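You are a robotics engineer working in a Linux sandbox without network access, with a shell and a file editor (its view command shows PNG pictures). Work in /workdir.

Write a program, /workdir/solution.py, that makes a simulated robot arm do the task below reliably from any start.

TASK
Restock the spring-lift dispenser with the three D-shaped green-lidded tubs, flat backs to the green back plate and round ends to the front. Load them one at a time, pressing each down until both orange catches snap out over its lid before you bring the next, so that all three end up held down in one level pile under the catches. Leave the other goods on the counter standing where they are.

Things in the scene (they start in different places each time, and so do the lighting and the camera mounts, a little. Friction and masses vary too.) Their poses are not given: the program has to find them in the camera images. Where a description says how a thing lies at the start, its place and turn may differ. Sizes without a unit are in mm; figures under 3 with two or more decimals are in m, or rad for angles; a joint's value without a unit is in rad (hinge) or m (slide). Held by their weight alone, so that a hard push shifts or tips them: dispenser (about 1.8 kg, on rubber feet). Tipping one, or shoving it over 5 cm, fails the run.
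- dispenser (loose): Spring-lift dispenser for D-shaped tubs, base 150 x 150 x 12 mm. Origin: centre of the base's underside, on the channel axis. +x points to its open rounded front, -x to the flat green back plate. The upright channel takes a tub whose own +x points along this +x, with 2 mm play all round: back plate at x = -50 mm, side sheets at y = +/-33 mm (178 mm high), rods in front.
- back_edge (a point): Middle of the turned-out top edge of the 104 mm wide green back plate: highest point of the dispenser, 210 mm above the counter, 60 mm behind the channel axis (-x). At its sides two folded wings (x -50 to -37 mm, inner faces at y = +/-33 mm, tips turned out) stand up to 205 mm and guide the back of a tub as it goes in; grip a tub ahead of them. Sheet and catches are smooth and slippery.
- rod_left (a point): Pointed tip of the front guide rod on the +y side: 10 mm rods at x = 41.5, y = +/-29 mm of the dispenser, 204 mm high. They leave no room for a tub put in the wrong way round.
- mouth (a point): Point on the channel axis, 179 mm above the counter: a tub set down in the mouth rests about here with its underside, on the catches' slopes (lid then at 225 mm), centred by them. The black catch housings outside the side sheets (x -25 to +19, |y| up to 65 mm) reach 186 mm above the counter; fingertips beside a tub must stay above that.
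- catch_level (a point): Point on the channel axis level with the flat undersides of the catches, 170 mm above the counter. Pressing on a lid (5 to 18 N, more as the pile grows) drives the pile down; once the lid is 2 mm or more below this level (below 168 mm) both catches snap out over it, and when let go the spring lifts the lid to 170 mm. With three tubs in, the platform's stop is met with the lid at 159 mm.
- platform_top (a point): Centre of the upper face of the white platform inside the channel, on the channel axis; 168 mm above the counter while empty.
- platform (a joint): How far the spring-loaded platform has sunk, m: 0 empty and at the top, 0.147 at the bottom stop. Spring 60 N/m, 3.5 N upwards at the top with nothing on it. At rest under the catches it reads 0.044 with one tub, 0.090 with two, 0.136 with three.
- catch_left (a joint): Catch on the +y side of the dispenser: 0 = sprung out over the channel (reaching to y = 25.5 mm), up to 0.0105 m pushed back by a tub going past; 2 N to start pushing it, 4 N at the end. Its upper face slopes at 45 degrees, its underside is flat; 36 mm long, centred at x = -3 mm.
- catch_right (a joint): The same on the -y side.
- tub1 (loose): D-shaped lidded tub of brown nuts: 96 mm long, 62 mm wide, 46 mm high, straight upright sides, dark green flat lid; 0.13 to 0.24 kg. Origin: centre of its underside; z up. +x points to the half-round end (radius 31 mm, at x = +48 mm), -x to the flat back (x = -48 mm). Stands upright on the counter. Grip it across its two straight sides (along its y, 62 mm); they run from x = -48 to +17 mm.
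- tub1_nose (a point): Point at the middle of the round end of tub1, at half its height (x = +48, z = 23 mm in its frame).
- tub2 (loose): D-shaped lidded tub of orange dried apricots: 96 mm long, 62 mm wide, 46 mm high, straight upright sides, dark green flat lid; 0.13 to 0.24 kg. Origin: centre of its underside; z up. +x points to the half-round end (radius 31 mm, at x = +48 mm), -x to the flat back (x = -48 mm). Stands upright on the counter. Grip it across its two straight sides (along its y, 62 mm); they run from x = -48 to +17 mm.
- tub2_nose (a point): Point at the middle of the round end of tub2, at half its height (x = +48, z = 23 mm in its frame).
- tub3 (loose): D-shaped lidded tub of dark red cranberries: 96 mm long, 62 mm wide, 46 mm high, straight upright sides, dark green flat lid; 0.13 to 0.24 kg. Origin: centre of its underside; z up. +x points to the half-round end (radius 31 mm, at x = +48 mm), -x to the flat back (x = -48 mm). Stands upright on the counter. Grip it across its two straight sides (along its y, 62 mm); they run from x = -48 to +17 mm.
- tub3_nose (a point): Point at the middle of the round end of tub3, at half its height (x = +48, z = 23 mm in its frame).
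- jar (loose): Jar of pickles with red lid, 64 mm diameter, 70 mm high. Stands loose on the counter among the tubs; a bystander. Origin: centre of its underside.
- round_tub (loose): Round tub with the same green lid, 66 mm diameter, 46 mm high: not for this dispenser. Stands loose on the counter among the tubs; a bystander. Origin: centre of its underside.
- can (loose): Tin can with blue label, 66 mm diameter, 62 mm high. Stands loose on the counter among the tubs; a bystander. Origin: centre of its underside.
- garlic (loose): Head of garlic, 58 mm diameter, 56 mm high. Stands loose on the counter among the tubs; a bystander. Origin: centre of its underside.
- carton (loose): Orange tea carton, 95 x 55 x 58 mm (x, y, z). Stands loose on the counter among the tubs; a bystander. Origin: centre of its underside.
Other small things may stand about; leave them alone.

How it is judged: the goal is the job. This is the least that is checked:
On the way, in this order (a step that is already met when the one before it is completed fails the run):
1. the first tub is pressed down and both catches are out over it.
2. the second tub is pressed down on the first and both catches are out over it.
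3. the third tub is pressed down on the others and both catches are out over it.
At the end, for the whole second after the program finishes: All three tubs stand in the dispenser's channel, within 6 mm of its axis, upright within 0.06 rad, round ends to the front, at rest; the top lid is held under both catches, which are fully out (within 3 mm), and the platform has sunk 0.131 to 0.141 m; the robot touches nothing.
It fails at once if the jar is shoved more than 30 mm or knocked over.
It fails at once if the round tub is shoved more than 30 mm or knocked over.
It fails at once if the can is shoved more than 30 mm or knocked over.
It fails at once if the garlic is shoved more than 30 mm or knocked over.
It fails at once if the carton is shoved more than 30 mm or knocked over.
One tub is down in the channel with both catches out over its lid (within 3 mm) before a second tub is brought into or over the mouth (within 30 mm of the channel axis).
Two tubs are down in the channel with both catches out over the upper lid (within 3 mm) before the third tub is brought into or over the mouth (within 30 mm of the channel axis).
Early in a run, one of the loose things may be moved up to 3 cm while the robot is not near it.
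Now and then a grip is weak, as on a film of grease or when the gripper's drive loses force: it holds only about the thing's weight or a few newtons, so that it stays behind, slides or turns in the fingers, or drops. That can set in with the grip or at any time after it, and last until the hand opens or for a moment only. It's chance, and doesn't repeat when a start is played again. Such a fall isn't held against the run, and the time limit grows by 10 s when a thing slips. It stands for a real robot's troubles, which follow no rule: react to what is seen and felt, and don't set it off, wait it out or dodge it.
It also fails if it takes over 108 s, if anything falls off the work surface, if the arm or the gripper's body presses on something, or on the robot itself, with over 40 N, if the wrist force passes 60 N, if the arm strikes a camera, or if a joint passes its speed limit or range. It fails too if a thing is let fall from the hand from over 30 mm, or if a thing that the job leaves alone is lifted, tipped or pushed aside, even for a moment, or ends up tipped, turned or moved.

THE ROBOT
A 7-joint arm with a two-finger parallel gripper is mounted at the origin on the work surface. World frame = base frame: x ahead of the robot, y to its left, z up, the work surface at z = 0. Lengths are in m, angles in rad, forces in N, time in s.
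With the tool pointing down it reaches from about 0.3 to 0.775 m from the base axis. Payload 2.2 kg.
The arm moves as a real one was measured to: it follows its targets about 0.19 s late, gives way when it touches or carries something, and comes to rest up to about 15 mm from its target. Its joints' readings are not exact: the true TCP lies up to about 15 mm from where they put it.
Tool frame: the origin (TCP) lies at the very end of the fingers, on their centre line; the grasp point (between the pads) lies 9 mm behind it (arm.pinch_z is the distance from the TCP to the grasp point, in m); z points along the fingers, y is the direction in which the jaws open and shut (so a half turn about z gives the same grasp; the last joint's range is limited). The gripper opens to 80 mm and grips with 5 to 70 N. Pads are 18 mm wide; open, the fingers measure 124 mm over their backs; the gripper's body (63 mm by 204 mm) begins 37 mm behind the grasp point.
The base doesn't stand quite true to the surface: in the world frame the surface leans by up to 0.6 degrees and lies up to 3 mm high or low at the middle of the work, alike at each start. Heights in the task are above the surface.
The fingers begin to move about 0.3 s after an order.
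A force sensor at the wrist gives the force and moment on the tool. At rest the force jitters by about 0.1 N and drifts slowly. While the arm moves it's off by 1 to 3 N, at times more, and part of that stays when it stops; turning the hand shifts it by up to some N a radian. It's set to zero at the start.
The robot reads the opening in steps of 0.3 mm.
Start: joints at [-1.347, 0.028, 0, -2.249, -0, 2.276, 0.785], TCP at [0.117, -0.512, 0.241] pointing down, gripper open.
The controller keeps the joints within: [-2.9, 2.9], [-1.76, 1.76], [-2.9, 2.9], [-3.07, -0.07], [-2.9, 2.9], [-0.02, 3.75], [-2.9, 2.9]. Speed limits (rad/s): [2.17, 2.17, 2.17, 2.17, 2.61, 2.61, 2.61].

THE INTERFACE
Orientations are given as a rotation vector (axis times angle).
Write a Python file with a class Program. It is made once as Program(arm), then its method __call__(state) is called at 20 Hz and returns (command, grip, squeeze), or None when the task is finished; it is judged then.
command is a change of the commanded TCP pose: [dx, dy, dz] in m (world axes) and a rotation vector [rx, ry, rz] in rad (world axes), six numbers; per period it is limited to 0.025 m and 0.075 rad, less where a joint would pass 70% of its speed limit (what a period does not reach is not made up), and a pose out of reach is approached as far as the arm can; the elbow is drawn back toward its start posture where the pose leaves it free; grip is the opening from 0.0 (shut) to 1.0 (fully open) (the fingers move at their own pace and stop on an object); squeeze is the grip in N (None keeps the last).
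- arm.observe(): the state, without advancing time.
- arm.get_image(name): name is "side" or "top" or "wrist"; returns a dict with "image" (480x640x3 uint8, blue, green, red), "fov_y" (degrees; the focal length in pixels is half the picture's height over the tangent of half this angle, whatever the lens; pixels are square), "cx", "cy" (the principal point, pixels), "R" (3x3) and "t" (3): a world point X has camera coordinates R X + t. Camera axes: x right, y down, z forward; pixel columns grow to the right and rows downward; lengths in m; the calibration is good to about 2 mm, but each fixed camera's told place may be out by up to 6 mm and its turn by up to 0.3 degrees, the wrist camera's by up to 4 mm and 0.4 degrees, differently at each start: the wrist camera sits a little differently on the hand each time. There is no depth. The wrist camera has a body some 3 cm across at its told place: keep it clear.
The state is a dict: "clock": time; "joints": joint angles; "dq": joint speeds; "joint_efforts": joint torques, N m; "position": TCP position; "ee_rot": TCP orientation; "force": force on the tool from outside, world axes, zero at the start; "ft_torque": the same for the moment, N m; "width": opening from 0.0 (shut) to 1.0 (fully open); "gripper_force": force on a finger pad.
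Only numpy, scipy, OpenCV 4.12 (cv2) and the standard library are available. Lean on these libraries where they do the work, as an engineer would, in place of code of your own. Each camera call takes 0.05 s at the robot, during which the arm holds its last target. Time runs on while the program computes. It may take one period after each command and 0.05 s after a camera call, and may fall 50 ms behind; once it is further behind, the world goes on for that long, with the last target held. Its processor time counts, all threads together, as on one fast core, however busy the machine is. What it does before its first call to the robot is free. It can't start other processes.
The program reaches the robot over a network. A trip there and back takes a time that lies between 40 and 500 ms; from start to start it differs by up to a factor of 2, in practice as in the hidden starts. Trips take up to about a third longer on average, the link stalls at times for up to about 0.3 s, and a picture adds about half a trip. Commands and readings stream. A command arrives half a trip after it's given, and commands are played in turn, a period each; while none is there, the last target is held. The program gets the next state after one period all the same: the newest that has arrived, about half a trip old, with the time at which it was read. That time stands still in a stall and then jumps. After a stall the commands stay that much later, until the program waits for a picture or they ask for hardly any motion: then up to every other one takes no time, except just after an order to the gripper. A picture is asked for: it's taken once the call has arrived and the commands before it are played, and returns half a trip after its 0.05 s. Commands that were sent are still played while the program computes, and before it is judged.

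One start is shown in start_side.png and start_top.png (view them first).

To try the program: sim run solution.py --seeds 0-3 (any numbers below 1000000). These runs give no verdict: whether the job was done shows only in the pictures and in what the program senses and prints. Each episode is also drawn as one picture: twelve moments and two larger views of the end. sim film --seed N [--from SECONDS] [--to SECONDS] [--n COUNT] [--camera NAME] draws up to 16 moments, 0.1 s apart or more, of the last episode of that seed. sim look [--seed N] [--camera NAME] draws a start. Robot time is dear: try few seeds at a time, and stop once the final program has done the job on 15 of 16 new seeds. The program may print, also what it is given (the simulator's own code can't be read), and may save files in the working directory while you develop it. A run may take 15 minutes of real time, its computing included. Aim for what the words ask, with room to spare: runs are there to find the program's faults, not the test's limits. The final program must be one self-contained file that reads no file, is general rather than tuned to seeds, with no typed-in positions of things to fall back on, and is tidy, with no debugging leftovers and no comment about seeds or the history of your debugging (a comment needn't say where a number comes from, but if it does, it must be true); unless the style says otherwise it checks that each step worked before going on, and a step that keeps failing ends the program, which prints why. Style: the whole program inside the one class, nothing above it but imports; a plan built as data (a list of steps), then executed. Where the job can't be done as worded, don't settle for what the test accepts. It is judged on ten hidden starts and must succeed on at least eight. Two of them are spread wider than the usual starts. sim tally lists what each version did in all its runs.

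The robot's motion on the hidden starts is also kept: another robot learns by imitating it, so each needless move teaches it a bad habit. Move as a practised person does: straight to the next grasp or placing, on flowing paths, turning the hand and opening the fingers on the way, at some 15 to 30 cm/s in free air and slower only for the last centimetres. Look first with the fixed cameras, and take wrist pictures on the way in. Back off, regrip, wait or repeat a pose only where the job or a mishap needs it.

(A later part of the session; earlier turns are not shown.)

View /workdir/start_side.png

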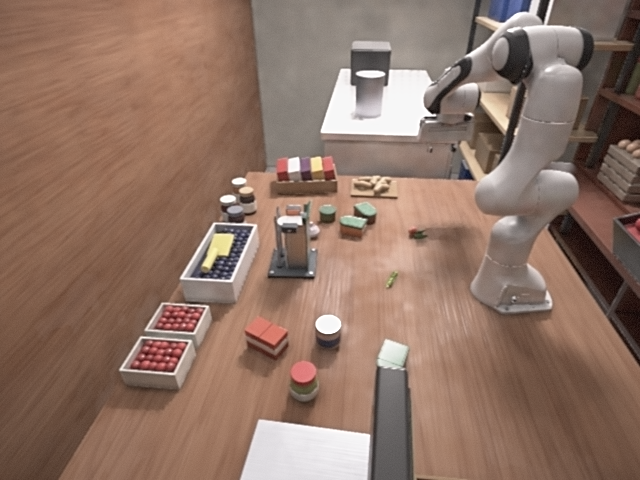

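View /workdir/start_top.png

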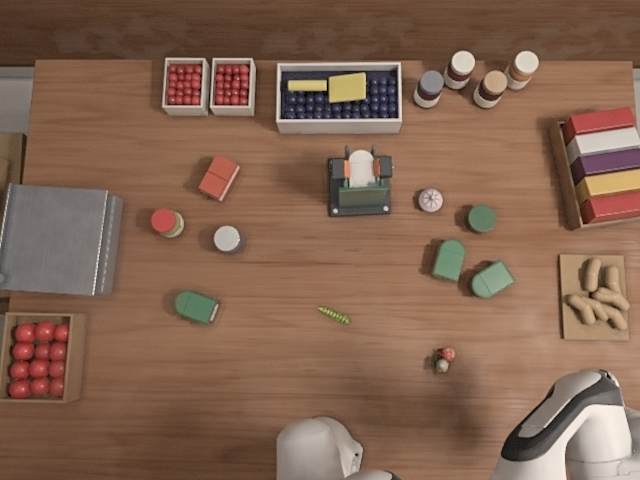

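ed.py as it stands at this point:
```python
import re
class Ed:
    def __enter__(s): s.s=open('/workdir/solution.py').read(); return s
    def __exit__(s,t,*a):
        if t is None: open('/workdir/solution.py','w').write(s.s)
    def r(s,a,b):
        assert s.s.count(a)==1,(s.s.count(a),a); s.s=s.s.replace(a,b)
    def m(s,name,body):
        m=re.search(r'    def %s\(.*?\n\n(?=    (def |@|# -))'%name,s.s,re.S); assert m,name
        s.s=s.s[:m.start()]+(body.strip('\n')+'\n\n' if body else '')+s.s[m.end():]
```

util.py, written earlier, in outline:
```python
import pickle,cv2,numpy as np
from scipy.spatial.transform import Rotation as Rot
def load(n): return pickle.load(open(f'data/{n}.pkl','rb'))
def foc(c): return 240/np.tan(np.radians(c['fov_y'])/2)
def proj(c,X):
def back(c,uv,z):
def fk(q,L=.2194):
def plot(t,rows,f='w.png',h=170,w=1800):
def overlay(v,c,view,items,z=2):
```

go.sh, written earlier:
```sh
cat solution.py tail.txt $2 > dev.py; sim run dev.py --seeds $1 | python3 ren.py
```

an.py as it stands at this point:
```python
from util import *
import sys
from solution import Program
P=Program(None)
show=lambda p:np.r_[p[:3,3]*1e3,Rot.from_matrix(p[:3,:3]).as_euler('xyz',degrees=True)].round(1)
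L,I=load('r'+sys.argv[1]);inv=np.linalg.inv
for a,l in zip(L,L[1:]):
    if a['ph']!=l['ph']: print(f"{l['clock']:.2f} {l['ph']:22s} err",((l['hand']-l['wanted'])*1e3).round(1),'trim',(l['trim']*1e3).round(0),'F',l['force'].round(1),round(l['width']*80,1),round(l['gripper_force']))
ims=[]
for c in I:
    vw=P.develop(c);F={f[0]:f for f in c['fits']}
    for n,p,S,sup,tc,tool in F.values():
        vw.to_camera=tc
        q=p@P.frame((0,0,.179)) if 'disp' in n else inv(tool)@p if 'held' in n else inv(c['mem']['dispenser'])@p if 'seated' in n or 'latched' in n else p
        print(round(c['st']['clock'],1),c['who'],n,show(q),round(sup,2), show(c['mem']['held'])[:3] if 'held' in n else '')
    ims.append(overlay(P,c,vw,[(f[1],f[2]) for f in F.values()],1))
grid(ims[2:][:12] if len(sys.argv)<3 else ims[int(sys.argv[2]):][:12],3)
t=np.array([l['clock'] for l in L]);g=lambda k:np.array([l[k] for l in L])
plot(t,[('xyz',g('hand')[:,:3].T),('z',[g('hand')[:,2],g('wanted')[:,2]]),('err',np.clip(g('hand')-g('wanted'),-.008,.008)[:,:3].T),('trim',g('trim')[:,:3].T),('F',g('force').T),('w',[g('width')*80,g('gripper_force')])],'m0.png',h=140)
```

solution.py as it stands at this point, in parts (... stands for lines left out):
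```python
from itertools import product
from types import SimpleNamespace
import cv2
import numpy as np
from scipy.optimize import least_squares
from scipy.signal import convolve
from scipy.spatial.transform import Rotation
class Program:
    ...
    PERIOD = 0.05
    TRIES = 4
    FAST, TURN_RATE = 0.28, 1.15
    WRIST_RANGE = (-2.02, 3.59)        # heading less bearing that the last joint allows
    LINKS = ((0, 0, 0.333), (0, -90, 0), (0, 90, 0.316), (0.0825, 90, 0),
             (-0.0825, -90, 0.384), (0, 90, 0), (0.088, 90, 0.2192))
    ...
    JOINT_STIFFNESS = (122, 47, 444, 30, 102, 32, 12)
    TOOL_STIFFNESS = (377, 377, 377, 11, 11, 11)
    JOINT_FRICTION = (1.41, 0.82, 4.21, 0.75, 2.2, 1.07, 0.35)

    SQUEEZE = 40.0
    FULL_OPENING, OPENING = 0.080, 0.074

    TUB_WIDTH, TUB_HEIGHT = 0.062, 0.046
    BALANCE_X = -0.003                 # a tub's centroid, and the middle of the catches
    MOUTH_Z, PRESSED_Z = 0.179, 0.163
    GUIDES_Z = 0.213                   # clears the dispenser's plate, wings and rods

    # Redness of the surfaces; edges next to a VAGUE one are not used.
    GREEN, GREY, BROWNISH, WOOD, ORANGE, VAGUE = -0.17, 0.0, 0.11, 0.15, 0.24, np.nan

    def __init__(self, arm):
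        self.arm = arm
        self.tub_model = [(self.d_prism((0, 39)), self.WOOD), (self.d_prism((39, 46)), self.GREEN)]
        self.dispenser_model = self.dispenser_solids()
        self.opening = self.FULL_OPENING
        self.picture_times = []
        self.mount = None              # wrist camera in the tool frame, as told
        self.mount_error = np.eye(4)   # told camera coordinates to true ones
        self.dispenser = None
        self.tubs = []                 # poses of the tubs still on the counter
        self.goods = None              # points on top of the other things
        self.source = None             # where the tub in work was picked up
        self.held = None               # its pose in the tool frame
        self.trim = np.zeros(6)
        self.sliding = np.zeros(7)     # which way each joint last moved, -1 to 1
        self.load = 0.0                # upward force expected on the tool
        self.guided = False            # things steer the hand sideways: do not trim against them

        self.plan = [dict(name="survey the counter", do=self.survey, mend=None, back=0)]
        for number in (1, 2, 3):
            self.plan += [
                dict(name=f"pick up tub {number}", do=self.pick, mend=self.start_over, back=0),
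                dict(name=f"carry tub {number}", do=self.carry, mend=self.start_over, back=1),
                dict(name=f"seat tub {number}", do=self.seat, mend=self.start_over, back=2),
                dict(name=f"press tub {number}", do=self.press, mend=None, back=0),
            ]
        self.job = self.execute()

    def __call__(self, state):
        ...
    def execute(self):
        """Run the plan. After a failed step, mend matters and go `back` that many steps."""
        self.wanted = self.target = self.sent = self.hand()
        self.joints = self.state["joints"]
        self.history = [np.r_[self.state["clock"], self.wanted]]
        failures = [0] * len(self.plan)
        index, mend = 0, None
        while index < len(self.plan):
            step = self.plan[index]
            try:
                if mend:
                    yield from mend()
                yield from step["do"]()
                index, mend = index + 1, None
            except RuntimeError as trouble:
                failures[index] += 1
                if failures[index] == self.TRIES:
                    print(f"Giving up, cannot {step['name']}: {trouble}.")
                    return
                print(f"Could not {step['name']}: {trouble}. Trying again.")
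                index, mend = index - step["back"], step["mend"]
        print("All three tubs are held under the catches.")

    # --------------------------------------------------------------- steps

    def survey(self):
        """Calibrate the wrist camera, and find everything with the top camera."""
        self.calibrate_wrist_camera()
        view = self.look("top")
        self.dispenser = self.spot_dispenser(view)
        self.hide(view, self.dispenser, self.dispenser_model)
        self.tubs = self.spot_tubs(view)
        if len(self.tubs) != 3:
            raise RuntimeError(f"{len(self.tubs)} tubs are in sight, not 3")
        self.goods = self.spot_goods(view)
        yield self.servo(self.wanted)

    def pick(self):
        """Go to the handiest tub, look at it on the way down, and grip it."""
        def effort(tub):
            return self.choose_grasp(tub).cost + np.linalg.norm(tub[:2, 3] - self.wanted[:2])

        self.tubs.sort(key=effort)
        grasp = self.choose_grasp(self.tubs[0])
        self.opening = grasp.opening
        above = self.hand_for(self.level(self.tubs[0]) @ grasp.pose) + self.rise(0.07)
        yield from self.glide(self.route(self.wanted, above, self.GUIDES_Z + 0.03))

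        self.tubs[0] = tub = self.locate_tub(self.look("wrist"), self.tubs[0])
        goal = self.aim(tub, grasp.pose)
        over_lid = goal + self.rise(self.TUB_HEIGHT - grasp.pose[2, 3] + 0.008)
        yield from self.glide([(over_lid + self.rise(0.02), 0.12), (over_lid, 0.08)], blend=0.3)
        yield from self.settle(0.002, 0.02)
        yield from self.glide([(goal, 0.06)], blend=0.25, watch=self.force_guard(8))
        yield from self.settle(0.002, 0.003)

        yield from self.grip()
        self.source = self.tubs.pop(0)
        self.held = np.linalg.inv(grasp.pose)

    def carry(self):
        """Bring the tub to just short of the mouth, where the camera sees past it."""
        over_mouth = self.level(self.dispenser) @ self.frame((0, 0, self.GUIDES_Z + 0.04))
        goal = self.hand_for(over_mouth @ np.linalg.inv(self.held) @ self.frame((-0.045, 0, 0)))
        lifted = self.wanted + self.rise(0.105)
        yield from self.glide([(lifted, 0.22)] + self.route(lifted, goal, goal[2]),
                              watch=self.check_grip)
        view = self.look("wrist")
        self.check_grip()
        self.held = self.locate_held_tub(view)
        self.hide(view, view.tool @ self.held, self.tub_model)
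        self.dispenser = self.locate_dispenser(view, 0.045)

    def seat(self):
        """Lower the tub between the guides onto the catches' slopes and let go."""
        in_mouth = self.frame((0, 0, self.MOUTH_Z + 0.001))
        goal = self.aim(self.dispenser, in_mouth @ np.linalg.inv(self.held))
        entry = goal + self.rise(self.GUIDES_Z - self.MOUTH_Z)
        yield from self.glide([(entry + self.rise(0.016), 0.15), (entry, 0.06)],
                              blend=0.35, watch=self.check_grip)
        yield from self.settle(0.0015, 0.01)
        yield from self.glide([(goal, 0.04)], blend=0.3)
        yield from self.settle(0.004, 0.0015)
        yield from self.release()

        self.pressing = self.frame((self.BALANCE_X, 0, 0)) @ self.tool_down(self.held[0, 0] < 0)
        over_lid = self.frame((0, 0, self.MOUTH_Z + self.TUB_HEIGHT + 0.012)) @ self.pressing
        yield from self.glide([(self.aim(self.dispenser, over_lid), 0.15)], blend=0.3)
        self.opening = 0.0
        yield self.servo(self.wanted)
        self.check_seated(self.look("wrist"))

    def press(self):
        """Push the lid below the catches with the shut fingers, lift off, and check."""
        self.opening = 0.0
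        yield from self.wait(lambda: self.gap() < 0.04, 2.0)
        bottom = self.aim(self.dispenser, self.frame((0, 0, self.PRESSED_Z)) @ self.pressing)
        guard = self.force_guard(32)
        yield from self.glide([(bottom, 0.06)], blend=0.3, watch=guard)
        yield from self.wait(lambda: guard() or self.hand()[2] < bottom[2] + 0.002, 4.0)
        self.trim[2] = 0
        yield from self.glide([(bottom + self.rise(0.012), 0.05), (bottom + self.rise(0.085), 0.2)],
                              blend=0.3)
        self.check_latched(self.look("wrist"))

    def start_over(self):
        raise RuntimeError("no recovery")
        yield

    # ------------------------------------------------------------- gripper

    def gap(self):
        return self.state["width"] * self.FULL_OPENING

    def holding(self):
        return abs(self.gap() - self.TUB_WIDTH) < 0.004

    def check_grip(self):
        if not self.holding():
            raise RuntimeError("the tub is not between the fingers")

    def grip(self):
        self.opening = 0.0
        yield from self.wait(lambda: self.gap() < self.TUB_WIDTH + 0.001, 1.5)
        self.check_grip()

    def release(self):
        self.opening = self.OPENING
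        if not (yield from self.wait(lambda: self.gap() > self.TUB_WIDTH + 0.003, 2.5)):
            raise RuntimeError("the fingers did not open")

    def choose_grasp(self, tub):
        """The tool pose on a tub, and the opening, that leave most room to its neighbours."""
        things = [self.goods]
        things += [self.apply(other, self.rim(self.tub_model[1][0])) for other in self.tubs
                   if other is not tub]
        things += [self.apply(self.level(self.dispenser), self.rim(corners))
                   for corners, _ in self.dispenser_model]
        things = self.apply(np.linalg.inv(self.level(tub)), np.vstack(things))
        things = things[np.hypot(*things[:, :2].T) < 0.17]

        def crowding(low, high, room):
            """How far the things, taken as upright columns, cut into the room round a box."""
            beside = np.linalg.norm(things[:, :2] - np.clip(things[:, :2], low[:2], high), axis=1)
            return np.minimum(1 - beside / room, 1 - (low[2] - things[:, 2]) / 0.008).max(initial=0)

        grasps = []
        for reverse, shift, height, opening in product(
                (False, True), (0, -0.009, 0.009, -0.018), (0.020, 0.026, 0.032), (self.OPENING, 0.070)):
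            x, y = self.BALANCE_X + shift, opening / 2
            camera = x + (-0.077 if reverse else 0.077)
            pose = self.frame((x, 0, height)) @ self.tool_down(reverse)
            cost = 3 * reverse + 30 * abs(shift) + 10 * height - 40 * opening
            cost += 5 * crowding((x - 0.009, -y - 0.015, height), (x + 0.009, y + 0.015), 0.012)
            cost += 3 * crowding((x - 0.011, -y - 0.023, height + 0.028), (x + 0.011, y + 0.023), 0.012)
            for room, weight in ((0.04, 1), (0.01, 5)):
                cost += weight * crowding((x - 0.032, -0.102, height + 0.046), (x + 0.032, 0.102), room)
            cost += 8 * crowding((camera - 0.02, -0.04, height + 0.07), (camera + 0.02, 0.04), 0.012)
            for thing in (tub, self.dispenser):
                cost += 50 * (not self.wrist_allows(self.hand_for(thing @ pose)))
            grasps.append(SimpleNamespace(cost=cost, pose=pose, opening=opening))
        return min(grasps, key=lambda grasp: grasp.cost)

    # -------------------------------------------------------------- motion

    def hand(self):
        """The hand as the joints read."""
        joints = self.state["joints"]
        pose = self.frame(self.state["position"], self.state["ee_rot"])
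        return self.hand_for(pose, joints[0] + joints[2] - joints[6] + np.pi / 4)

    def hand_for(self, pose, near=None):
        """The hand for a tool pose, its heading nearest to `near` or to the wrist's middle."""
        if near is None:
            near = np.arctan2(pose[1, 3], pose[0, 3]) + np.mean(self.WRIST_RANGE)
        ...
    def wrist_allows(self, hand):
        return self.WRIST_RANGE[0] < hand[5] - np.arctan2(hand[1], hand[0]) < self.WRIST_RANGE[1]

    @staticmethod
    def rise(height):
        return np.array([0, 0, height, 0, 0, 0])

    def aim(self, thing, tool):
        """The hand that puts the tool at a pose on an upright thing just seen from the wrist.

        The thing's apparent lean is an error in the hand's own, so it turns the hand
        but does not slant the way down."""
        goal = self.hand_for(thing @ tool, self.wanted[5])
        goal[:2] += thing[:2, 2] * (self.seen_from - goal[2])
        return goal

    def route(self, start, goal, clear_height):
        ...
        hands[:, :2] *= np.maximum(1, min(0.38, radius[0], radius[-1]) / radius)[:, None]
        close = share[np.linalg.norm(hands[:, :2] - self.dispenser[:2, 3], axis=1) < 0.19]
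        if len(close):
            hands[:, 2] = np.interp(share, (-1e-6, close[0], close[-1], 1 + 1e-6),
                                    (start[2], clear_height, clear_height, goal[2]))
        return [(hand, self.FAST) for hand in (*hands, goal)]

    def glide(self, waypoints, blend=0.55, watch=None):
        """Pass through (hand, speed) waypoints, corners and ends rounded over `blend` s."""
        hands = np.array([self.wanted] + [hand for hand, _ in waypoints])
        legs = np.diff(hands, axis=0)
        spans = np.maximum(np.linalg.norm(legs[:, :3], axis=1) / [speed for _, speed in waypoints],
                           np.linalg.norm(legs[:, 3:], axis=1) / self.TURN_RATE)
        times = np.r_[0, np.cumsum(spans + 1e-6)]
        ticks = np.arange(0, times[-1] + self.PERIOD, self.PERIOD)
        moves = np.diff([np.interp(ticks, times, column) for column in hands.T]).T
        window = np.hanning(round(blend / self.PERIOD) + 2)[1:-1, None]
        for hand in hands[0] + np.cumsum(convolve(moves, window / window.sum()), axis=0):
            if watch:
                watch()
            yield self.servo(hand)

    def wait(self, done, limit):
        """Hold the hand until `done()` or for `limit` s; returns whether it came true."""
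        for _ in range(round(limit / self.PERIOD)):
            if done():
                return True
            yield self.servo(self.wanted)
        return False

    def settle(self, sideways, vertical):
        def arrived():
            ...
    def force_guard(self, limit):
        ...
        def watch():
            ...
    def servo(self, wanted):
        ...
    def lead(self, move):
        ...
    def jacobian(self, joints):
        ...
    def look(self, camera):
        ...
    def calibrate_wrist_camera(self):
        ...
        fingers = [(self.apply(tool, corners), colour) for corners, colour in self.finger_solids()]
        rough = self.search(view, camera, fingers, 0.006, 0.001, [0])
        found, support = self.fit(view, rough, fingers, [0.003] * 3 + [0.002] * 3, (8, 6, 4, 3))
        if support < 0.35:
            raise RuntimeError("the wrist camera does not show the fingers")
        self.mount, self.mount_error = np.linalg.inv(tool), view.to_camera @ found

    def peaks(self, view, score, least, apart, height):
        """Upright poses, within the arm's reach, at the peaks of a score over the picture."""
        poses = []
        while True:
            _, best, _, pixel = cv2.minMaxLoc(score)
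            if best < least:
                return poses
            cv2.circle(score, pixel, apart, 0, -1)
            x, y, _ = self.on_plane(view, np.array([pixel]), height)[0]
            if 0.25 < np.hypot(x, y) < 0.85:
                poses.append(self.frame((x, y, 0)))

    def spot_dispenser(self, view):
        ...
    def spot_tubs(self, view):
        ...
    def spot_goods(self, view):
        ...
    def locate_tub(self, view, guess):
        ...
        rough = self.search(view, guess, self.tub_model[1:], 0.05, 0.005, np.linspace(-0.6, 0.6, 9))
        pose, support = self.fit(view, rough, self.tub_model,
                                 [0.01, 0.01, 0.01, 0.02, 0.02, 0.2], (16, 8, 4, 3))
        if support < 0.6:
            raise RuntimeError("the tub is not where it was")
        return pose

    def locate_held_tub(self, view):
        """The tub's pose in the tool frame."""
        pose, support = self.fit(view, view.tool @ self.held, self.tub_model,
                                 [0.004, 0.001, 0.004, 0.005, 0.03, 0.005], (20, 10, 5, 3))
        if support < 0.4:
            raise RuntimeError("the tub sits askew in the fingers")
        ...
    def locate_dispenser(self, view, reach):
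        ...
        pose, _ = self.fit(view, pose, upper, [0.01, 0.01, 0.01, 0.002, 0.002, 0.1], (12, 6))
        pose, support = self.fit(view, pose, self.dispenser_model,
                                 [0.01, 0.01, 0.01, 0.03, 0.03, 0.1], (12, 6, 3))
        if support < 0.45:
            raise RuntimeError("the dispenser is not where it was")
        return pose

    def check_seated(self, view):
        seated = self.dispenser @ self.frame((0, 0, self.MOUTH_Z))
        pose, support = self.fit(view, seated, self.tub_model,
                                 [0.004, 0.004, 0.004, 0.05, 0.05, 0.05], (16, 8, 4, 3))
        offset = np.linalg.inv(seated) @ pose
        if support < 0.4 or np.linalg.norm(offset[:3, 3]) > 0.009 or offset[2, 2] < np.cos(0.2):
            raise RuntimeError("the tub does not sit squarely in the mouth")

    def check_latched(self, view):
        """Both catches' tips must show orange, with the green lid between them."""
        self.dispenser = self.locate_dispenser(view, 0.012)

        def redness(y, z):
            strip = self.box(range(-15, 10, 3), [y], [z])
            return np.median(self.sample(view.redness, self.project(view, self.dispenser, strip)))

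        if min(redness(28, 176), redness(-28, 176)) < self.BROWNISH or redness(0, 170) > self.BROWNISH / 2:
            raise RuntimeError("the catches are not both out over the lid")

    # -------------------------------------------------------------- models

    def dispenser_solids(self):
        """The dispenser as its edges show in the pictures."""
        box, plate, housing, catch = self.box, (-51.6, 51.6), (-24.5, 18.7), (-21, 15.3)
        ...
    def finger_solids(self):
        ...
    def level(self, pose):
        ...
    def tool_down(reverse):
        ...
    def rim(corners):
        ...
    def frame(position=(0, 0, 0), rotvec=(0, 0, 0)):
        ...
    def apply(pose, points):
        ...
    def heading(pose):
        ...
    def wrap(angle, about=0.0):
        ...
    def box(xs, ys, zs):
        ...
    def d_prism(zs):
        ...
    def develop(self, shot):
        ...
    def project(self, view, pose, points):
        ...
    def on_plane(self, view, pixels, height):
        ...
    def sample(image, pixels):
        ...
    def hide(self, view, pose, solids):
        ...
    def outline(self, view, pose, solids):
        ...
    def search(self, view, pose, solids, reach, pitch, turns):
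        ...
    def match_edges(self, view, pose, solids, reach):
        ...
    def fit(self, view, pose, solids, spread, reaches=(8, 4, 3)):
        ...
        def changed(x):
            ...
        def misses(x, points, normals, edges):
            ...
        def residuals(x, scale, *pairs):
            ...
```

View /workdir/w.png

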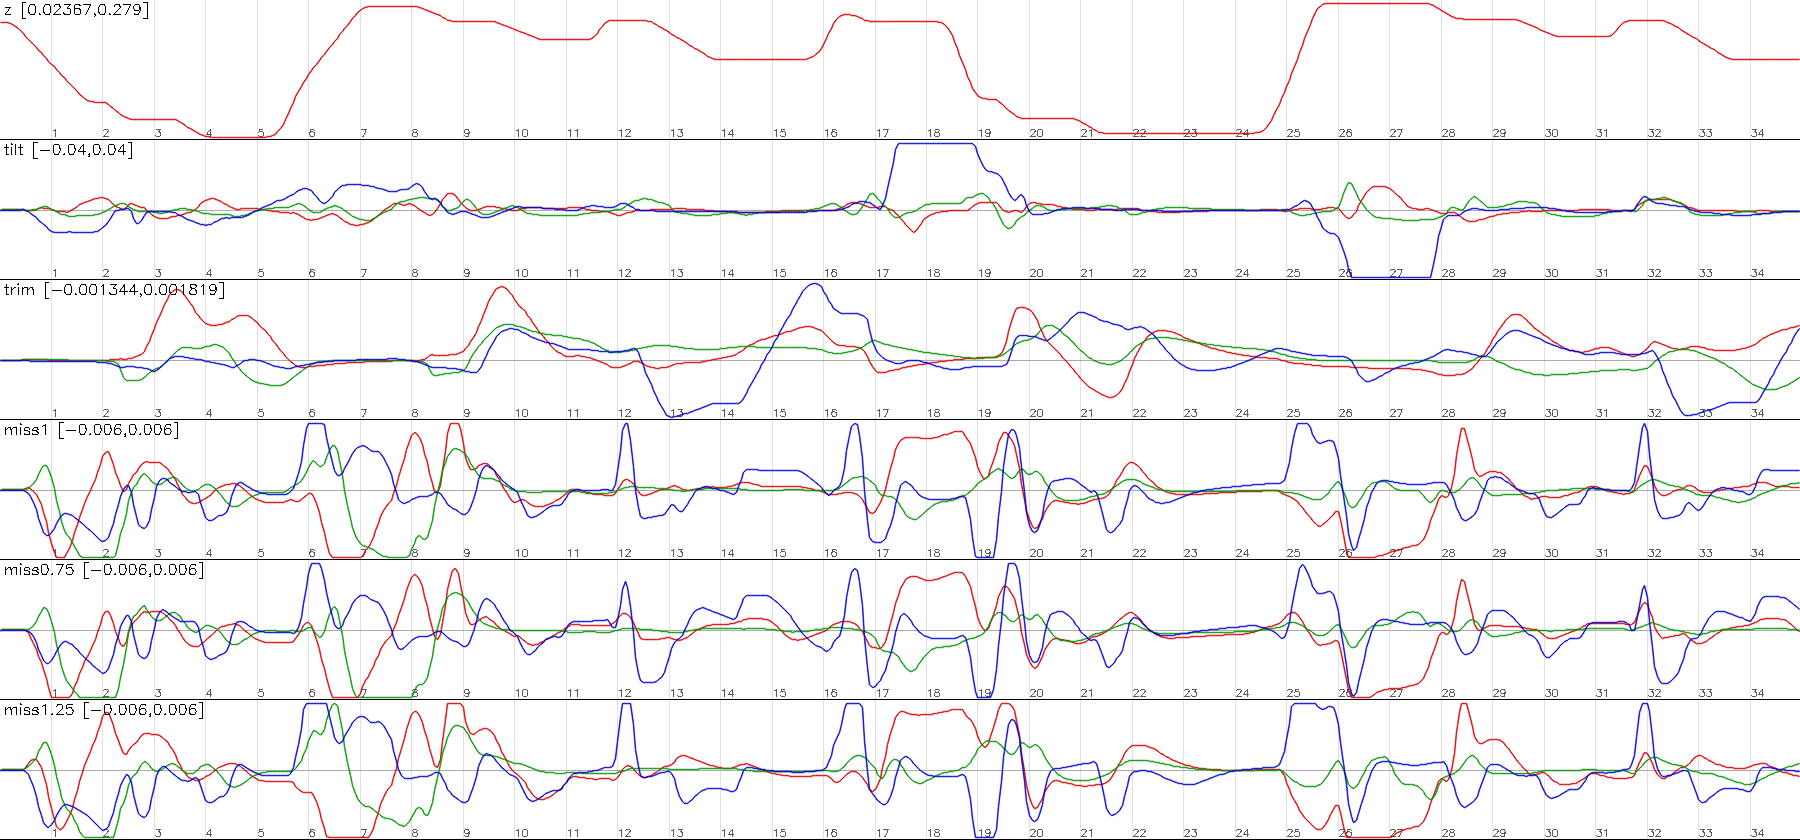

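```bash
cd /workdir; python3 - <<'E'
from ed import Ed
with Ed() as e:
    e.r('do=self.seat, mend=self.start_over, back=2','do=self.seat, mend=self.take_back, back=1')
    e.r('do=self.press, mend=None','do=self.press, mend=self.ease_off')
    e.r('''                failures[index] += 1
''','''                failures[index] += 1
                self.load, self.guided = 0.0, False
''')
    e.r('''{trouble}.")
                    return
''','''{trouble}.")
                    if index:
                        yield from self.ease_off()
                    return
''')
    e.m('survey','''
    def survey(self):
        """Calibrate the wrist camera, and find everything with the top camera."""
        self.calibrate_wrist_camera()
        view = self.look("top")
        self.dispenser = self.spot_dispenser(view)
        if not self.take_stock(view):
            raise RuntimeError("the three tubs are not all in sight")
        yield self.servo(self.wanted)
''')
    e.m('pick','''
    def pick(self):
        """Go to the handiest tub, look at it on the way down, and grip it."""
        grasps = [self.choose_grasp(tub) for tub in self.tubs]
        choice = np.argmin([grasp.cost + np.linalg.norm(tub[:2, 3] - self.wanted[:2])
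                            for grasp, tub in zip(grasps, self.tubs)])
        grasp, self.source = grasps[choice], self.tubs.pop(choice)
        self.opening, self.held = grasp.opening, None
        above = self.hand_for(self.level(self.source) @ grasp.pose)
        above[2] = self.LOOK_Z
        yield from self.glide(self.route(self.wanted, above, self.GUIDES_Z + 0.035))

        self.source = self.locate_tub(self.look("wrist"), self.source)
        goal = self.aim(self.source, grasp.pose)
        at_lid = goal + self.rise(self.TUB_HEIGHT - grasp.pose[2, 3])
        guard = self.force_guard(8)
        yield from self.glide([(at_lid + self.rise(0.03), 0.13), (goal, 0.06)],
                              blend=0.3, watch=guard, gate=at_lid[2] + 0.003)
        yield from self.settle(0.003, guard)
        yield from self.grip(grasp.pose)
''')
    e.r('''        lifted = self.wanted + self.rise(0.105)
''','''        lifted = self.raised(0.13)
        self.load = -self.TUB_WEIGHT
''')
    e.m('seat','''
    def seat(self):
        """Lower the tub between the guides onto the catches' slopes and let go."""
        self.pressing = self.frame((self.BALANCE_X, 0, 0)) @ self.tool_down(self.held[0, 0] < 0)
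        goal = self.aim(self.dispenser, self.frame((0, 0, self.MOUTH_Z)) @ np.linalg.inv(self.held))
        entry = goal + self.rise(self.GUIDES_Z - self.MOUTH_Z)
        guard = self.force_guard(6)

        def watch():
            self.check_grip()
            guard()

        top = self.MOUTH_Z + self.TUB_HEIGHT
        try:
            yield from self.glide([(entry + self.rise(0.016), 0.15), (goal, 0.05)],
                                  blend=0.35, watch=watch, gate=entry[2] - 0.007)
            yield from self.settle(0.003, watch)
        except RuntimeError:
            if self.holding():
                raise
            top = self.GUIDES_Z + self.TUB_HEIGHT      # it slipped out, and may rest on the guides
        yield from self.release()

        over_lid = self.aim(self.dispenser, self.frame((0, 0, top + 0.012)) @ self.pressing)
        yield from self.glide([(over_lid, 0.15)], blend=0.3)
        self.opening = 0.0
        yield self.servo(self.wanted)
        offset = np.linalg.inv(self.dispenser) @ self.locate_tub_in_mouth(self.look("wrist"))
        if np.linalg.norm(offset[:3, 3] - (0, 0, self.MOUTH_Z)) > 0.010 or offset[2, 2] < np.cos(0.2):
            raise RuntimeError("the tub does not sit squarely in the mouth")
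''')
    e.m('press','''
    def press(self):
        """Push the lid below the catches with the shut fingers, lift off, and check."""
        if not (yield from self.wait(lambda: self.gap() < 0.056, 2.5)):
            raise RuntimeError("the fingers do not shut")
        bottom = self.aim(self.dispenser, self.frame((0, 0, self.pressed_z)) @ self.pressing)
        guard = self.force_guard(32)
        self.load, self.guided = self.SPRING_LOAD, True
        yield from self.glide([(bottom, 0.06)], blend=0.3, watch=guard)
        yield from self.wait(lambda: self.hand()[2] < bottom[2] + 0.002, 4.0, guard)

        self.load = self.trim[2] = 0.0
        yield from self.glide([(bottom + self.rise(0.012), 0.05), (bottom + self.rise(0.085), 0.2)],
                              blend=0.3)
        self.guided = False
        if not self.latched(self.look("wrist")):
            self.pressed_z -= 0.0015
            raise RuntimeError("the catches are not both out over the lid")

    # ------------------------------------------------------------- mishaps

    def ease_off(self):
        """Take the load off whatever the hand is pushing down on."""
        self.trim[:] = 0
        yield from self.glide([(self.raised(self.hand()[2] + 0.012), 0.12)], blend=0.3)

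    def start_over(self):
        """Get the hand empty, and the tub in work back among those on the counter."""
        if self.opening == 0 and self.holding() and self.held is not None:
            yield from self.put_back()
        yield from self.release()
        yield from self.glide([(self.raised(self.LOOK_Z), 0.2)], blend=0.3)
        self.tubs.append(self.source)
        if self.held is not None and np.linalg.norm(self.hand()[:2] - self.source[:2, 3]) < 0.04:
            return                     # it stayed where the wrist camera will find it
        yield from self.find_tubs_again()

    def put_back(self):
        """Set the held tub down where it came from, feeling for the counter."""
        goal = self.hand_for(self.source @ np.linalg.inv(self.held))
        yield from self.glide(self.route(self.wanted, goal + self.rise(0.12), self.GUIDES_Z + 0.08)
                              + [(goal + self.rise(0.04), 0.15)])
        yield from self.settle(0.003)
        try:
            yield from self.glide([(goal, 0.025)], blend=0.3, watch=self.force_guard(5))
        except RuntimeError:
            yield from self.glide([(self.raised(self.hand()[2]), 0.1)], blend=0.2)

    def find_tubs_again(self):
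        """Look from the top; draw the arm back to one side, then the other, if it hides a tub."""
        side = -1 if self.wanted[1] > 0 else 1
        for bearing in (0.7 * side, -1.2 * side):
            if self.take_stock(self.look("top")):
                return
            aside = np.array([0.36 * np.cos(bearing), 0.36 * np.sin(bearing), 0.30, 0, 0, bearing])
            yield from self.glide(self.route(self.wanted, aside, aside[2]))
        if not self.take_stock(self.look("top")):
            self.tubs.pop()
            raise RuntimeError("a tub is lost or no longer stands upright")

    def take_back(self):
        """Get a badly seated tub into the hand again and clear of the guides."""
        if not (self.opening == 0 and self.holding()):
            yield from self.release()
            try:
                tub = self.locate_tub_in_mouth(self.look("wrist"))
            except RuntimeError:
                yield from self.start_over()
                yield from self.pick()
                return
            grasp = self.frame((0, 0, 0.028)) @ self.pressing
            waypoints = [(self.hand_for(tub @ self.frame((0, 0, height)) @ grasp, self.wanted[5]), 0.05)
                         for height in (0.03, 0)]
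            yield from self.glide(waypoints, blend=0.3, watch=self.force_guard(5))
            yield from self.settle(0.003)
            yield from self.grip(grasp)
        yield from self.glide([(self.raised(self.dispenser[2, 3] + self.GUIDES_Z + 0.055), 0.1)], blend=0.3)
''')
    e.r('''    def start_over(self):
        raise RuntimeError("no recovery")
        yield

''','')
    e.m('grip','''
    def grip(self, grasp):
        self.opening = 0.0
        yield from self.wait(lambda: self.gap() < self.TUB_WIDTH + 0.001, 2.0)
        self.check_grip()
        self.held = np.linalg.inv(grasp)
''')
    e.r('''did not open")
''','''do not open")
        self.load = 0.0
''')
    e.r('''watch=None):
        """Pass through (hand, speed) waypoints, corners and ends rounded over `blend` s."""''','''watch=None, gate=-np.inf):
        """Pass through (hand, speed) waypoints, corners and ends rounded over `blend` s.
        Before sinking below the height `gate`, let the arm catch up if it is off its line."""''')
    e.r('''                watch()
            yield self.servo(hand)''','''                watch()
            if hand[2] < gate <= self.wanted[2]:
                yield from self.wait(lambda: np.hypot(*self.miss[:2]) < 0.003, 2.0, watch)
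            yield self.servo(hand)''')
    e.r('def wait(self, done, limit):','def wait(self, done, limit, watch=None):')
    e.r('''            if done():
''','''            if watch:
                watch()
            if done():
''')
    e.m('settle','''
    def settle(self, tolerance, watch=None):
        yield from self.wait(lambda: np.linalg.norm((self.hand() - self.wanted)[:3]) < tolerance, 2.0, watch)
''')
    e.r('''    def aim(self''','''    def raised(self, height):
        """The wanted hand, lifted to this height if it is lower."""
        return self.wanted + self.rise(max(0, height - self.wanted[2]))

    def aim(self''')
    e.r('''    def peaks(self''','''    def take_stock(self, view):
        """Note the tubs and goods in a top picture, if it shows all the tubs still to load."""
        self.hide(view, self.level(self.dispenser), self.dispenser_model)
        tubs = self.spot_tubs(view)
        if len(tubs) != len(self.tubs):
            return False
        self.tubs = tubs
        self.goods = self.spot_goods(view)
        return True

    def peaks(self''')
    e.r('self.tubs = []                 #','self.tubs = [None] * 3         #')
    e.m('locate_held_tub','''
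    def locate_pitched_tub(self, view, guess, spread):
        """A tub at the guess or, failing that, slid and pitched in its plane of symmetry.
        Returns its pose and the share of its outline that agrees."""
        reaches = (16, 8, 4, 3)
        found = self.fit(view, guess, self.tub_model, spread, reaches)
        if found[1] > 0.55:
            return found
        sideways = self.frame((0, 0, 0.035), (np.pi / 2, 0, 0))
        back = np.linalg.inv(sideways)
        model = [(self.apply(back, corners), colour) for corners, colour in self.tub_model]
        rough = self.search(view, guess @ sideways, model, 0.032, 0.004, np.linspace(-0.6, 0.6, 13))
        rough = self.search(view, rough, model, 0.006, 0.0015, np.linspace(-0.12, 0.12, 7))
        return max(found, self.fit(view, rough @ back, self.tub_model, spread, reaches), key=lambda f: f[1])

    def locate_held_tub(self, view):
        """The tub's pose in the tool frame."""
        pose, support = self.locate_pitched_tub(view, view.tool @ self.held,
                                                [0.004, 0.001, 0.004, 0.005, 0.01, 0.005])
        held = np.linalg.inv(view.tool) @ pose
        if support < 0.35 or -held[2, 2] < np.cos(0.35):
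            raise RuntimeError("the tub has turned in the fingers")
        return held

    def locate_tub_in_mouth(self, view):
        pose, support = self.locate_pitched_tub(view, self.dispenser @ self.frame((0, 0, self.MOUTH_Z)),
                                                [0.004, 0.004, 0.004, 0.05, 0.05, 0.05])
        if support < 0.35 or (np.linalg.inv(self.dispenser) @ pose)[2, 3] < self.MOUTH_Z - 0.02:
            raise RuntimeError("the tub is not in the mouth")
        return pose
''')
    e.m('check_seated','')
    e.r('def check_latched','def latched')
    e.r('''"""Both catches' tips must show orange, with the green lid between them."""''','''"""Whether both catches' tips show orange, with the lid between them."""''')
    e.r('''        if min(redness(28, 176), redness(-28, 176)) < self.BROWNISH or redness(0, 170) > self.BROWNISH / 2:
            raise RuntimeError("the catches are not both out over the lid")
''','''        return min(redness(28, 176), redness(-28, 176)) > 0.06 > redness(0, 170)
''')
    e.r('''    MOUTH_Z, PRESSED_Z = 0.179, 0.163
''','''    TUB_WEIGHT, SPRING_LOAD = 1.8, 6.5
    LOOK_Z = 0.11                      # height of the fingertips when looking at a tub
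    MOUTH_Z = 0.179
''')
    e.r('''        self.trim = np.zeros(6)
''','''        self.pressing = None           # tool pose for pressing it, in the dispenser's frame
        self.pressed_z = 0.163         # how low a lid is pushed
        self.seen_from = None          # height of the tool at the last wrist picture
        self.miss = np.zeros(6)        # where the hand should be by now, less where it is
        self.trim = np.zeros(6)
''')
E
sed -i "s/sys._getframe(1).f_code.co_name,p,solids/sys._getframe(1+('pitched' in sys._getframe(1).f_code.co_name)).f_code.co_name,p,solids/" tail.txt
sed -i "s/'seated' in n/'mouth' in n/; s/np.clip(g('hand')-g('wanted'),/np.clip(g('miss'),/" an.py
cat > sm.py <<'E'
from util import *
import sys,itertools
inv=np.linalg.inv
show=lambda p:np.r_[p[:3,3]*1e3,Rot.from_matrix(p[:3,:3]).as_euler('xyz',degrees=True)].round(1).tolist()
for s in sys.argv[1:]:
    L,I=load('r'+s);print('== seed',s,'pic',round(I[0]['st']['clock'],2),'q7 max',round(max(abs(l['joints'][6]) for l in L),2))
    for k,g in itertools.groupby(L,lambda l:l['ph'].split('/')[0]):
        g=list(g)
        if k in('','survey'): continue
        F=np.array([l['force'] for l in g]);n=len(g)
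        if k=='pick': F=F[-35:]
        F=F-F[:5].mean(0);t0,t1=g[0]['clock'],g[-1]['clock'];txt=''
        for c in I:
            if t0+.02<c['st']['clock']<t1+1.2 and c['who']==k:
                for n,p,S,sup,tc,tool in {f[0]:f for f in c['fits']}.values():
                    m=c['mem']
                    txt+=f" {n[7:]} {sup:.2f} "+str(show(inv(m['held'])@inv(tool)@p)[::2] if 'held' in n else show(inv(m['dispenser'])@p) if 'mouth' in n else ((p-m['dispenser'])@[0,0,.179,1]*1e3)[:3].round(1).tolist() if 'disp' in n else show(inv(m['source'])@p))
        gf=[l['gripper_force'] for l in g[3:]]
        print(f"{k:6s}{t0:5.1f} Fxy {np.hypot(F[:,0],F[:,1]).max():4.1f} Fz {F[:,2].max():4.1f}",f"grip {min(gf):.0f}" if k=='carry' else '',txt)
E
sh go.sh 1-2; python3 sm.py 1 2; python3 an.py 2 >/dev/null
```

View /workdir/m0.png

```text
seed 1: ran (46.93 s, 1.18 s of it while the program computed)
  peaks (forces smoothed over 0.04 s; joint_speed as a share of its limit): {'wrist_N': 22.33, 'joint_speed': 0.52}
  printed:
    All three tubs are held under the catches.
seed 2: ran (46.69 s, 1.15 s of it while the program computed)
  peaks (forces smoothed over 0.04 s; joint_speed as a share of its limit): {'wrist_N': 17.81, 'joint_speed': 0.59}
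  printed:
    All three tubs are held under the catches.
seed 1 drawn, picture: /workdir/pics/film_21_1.png
seed 2 drawn, picture: /workdir/pics/film_21_2.png
2 run
== seed 1 pic 0.15 q7 max 2.18
pick    0.7 Fxy  0.7 Fz  1.3   tub 0.91 [14.4, 13.0, 4.5, 0.5, 0.7, -1.5]
carry   5.4 Fxy  2.9 Fz  1.4 grip 38  held_tub 0.65 [-3.7, 0.6, 0.1] dispenser 0.77 [12.5, -16.0, 8.5]
seat    8.6 Fxy  1.2 Fz  2.3   tub_in_mouth 0.68 [2.3, 1.1, 177.2, 1.5, -1.6, 1.3]
press  11.9 Fxy  8.6 Fz 22.4   dispenser 0.79 [0.2, 0.1, -0.9]
pick   15.1 Fxy  1.4 Fz  0.4   tub 0.79 [-16.8, 5.9, 6.6, -0.3, 0.1, 3.3]
carry  20.7 Fxy  2.7 Fz  0.4 grip 40  held_tub 0.65 [2.5, -3.3, 0.5] dispenser 0.80 [-0.1, -0.6, 0.2]
seat   24.2 Fxy  1.2 Fz  1.6   tub_in_mouth 0.69 [0.1, 1.2, 176.9, 1.4, -2.2, 0.4]
press  27.6 Fxy  4.8 Fz 17.2   dispenser 0.77 [0.2, 0.6, -0.2]
pick   30.8 Fxy  1.3 Fz  1.4   tub 0.92 [-13.4, -10.7, 2.2, 0.2, 0.5, 3.4]
carry  35.7 Fxy  3.7 Fz  1.1 grip 40  held_tub 0.77 [1.1, 0.3, 0.7] dispenser 0.77 [-0.1, -0.3, -0.1]
seat   38.5 Fxy  1.3 Fz  1.9   tub_in_mouth 0.73 [0.0, -1.2, 176.7, -1.8, 0.3, 0.6]
press  42.1 Fxy  6.2 Fz 20.2   dispenser 0.76 [0.1, 0.3, 0.1]
== seed 2 pic 0.17 q7 max 2.73
pick    0.7 Fxy  0.9 Fz  0.5   tub 0.94 [10.5, 1.6, 6.1, 1.2, -1.0, 3.2]
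carry   5.4 Fxy  2.2 Fz  0.6 grip 40  held_tub 0.78 [-0.5, -0.1, 0.6] dispenser 0.80 [-4.9, -9.5, 7.6]
seat    8.6 Fxy  1.1 Fz  3.9   tub_in_mouth 0.66 [-1.3, 1.7, 177.9, 0.4, -1.9, 0.1]
press  11.8 Fxy  7.4 Fz 15.0   dispenser 0.80 [0.6, 1.4, 0.3]
pick   15.1 Fxy  0.8 Fz  0.5   tub 0.90 [3.5, -1.1, 0.6, -0.0, -0.6, -0.5]
carry  20.1 Fxy  3.8 Fz  1.6 grip 40  held_tub 0.73 [-2.0, 0.9, 0.3] dispenser 0.80 [-0.4, -1.4, -1.1]
seat   23.1 Fxy  1.1 Fz  2.8   tub_in_mouth 0.70 [-0.4, 1.7, 179.0, 0.3, -2.0, 0.2]
press  26.4 Fxy  8.8 Fz 18.2   dispenser 0.79 [0.5, 1.5, 1.1]
pick   29.8 Fxy  1.2 Fz  0.9   tub 0.90 [-16.8, -5.2, 5.1, 0.4, -0.0, 2.7]
carry  34.8 Fxy  3.4 Fz  0.9 grip 40  held_tub 0.77 [-0.3, 0.9, -0.4] dispenser 0.79 [-0.1, -1.4, 0.1]
seat   37.9 Fxy  1.6 Fz  2.2   tub_in_mouth 0.93 [-1.5, 1.1, 177.3, -2.2, 0.2, -0.3]
press  41.8 Fxy  5.5 Fz 22.0   dispenser 0.77 [0.7, 2.1, 0.2]
```

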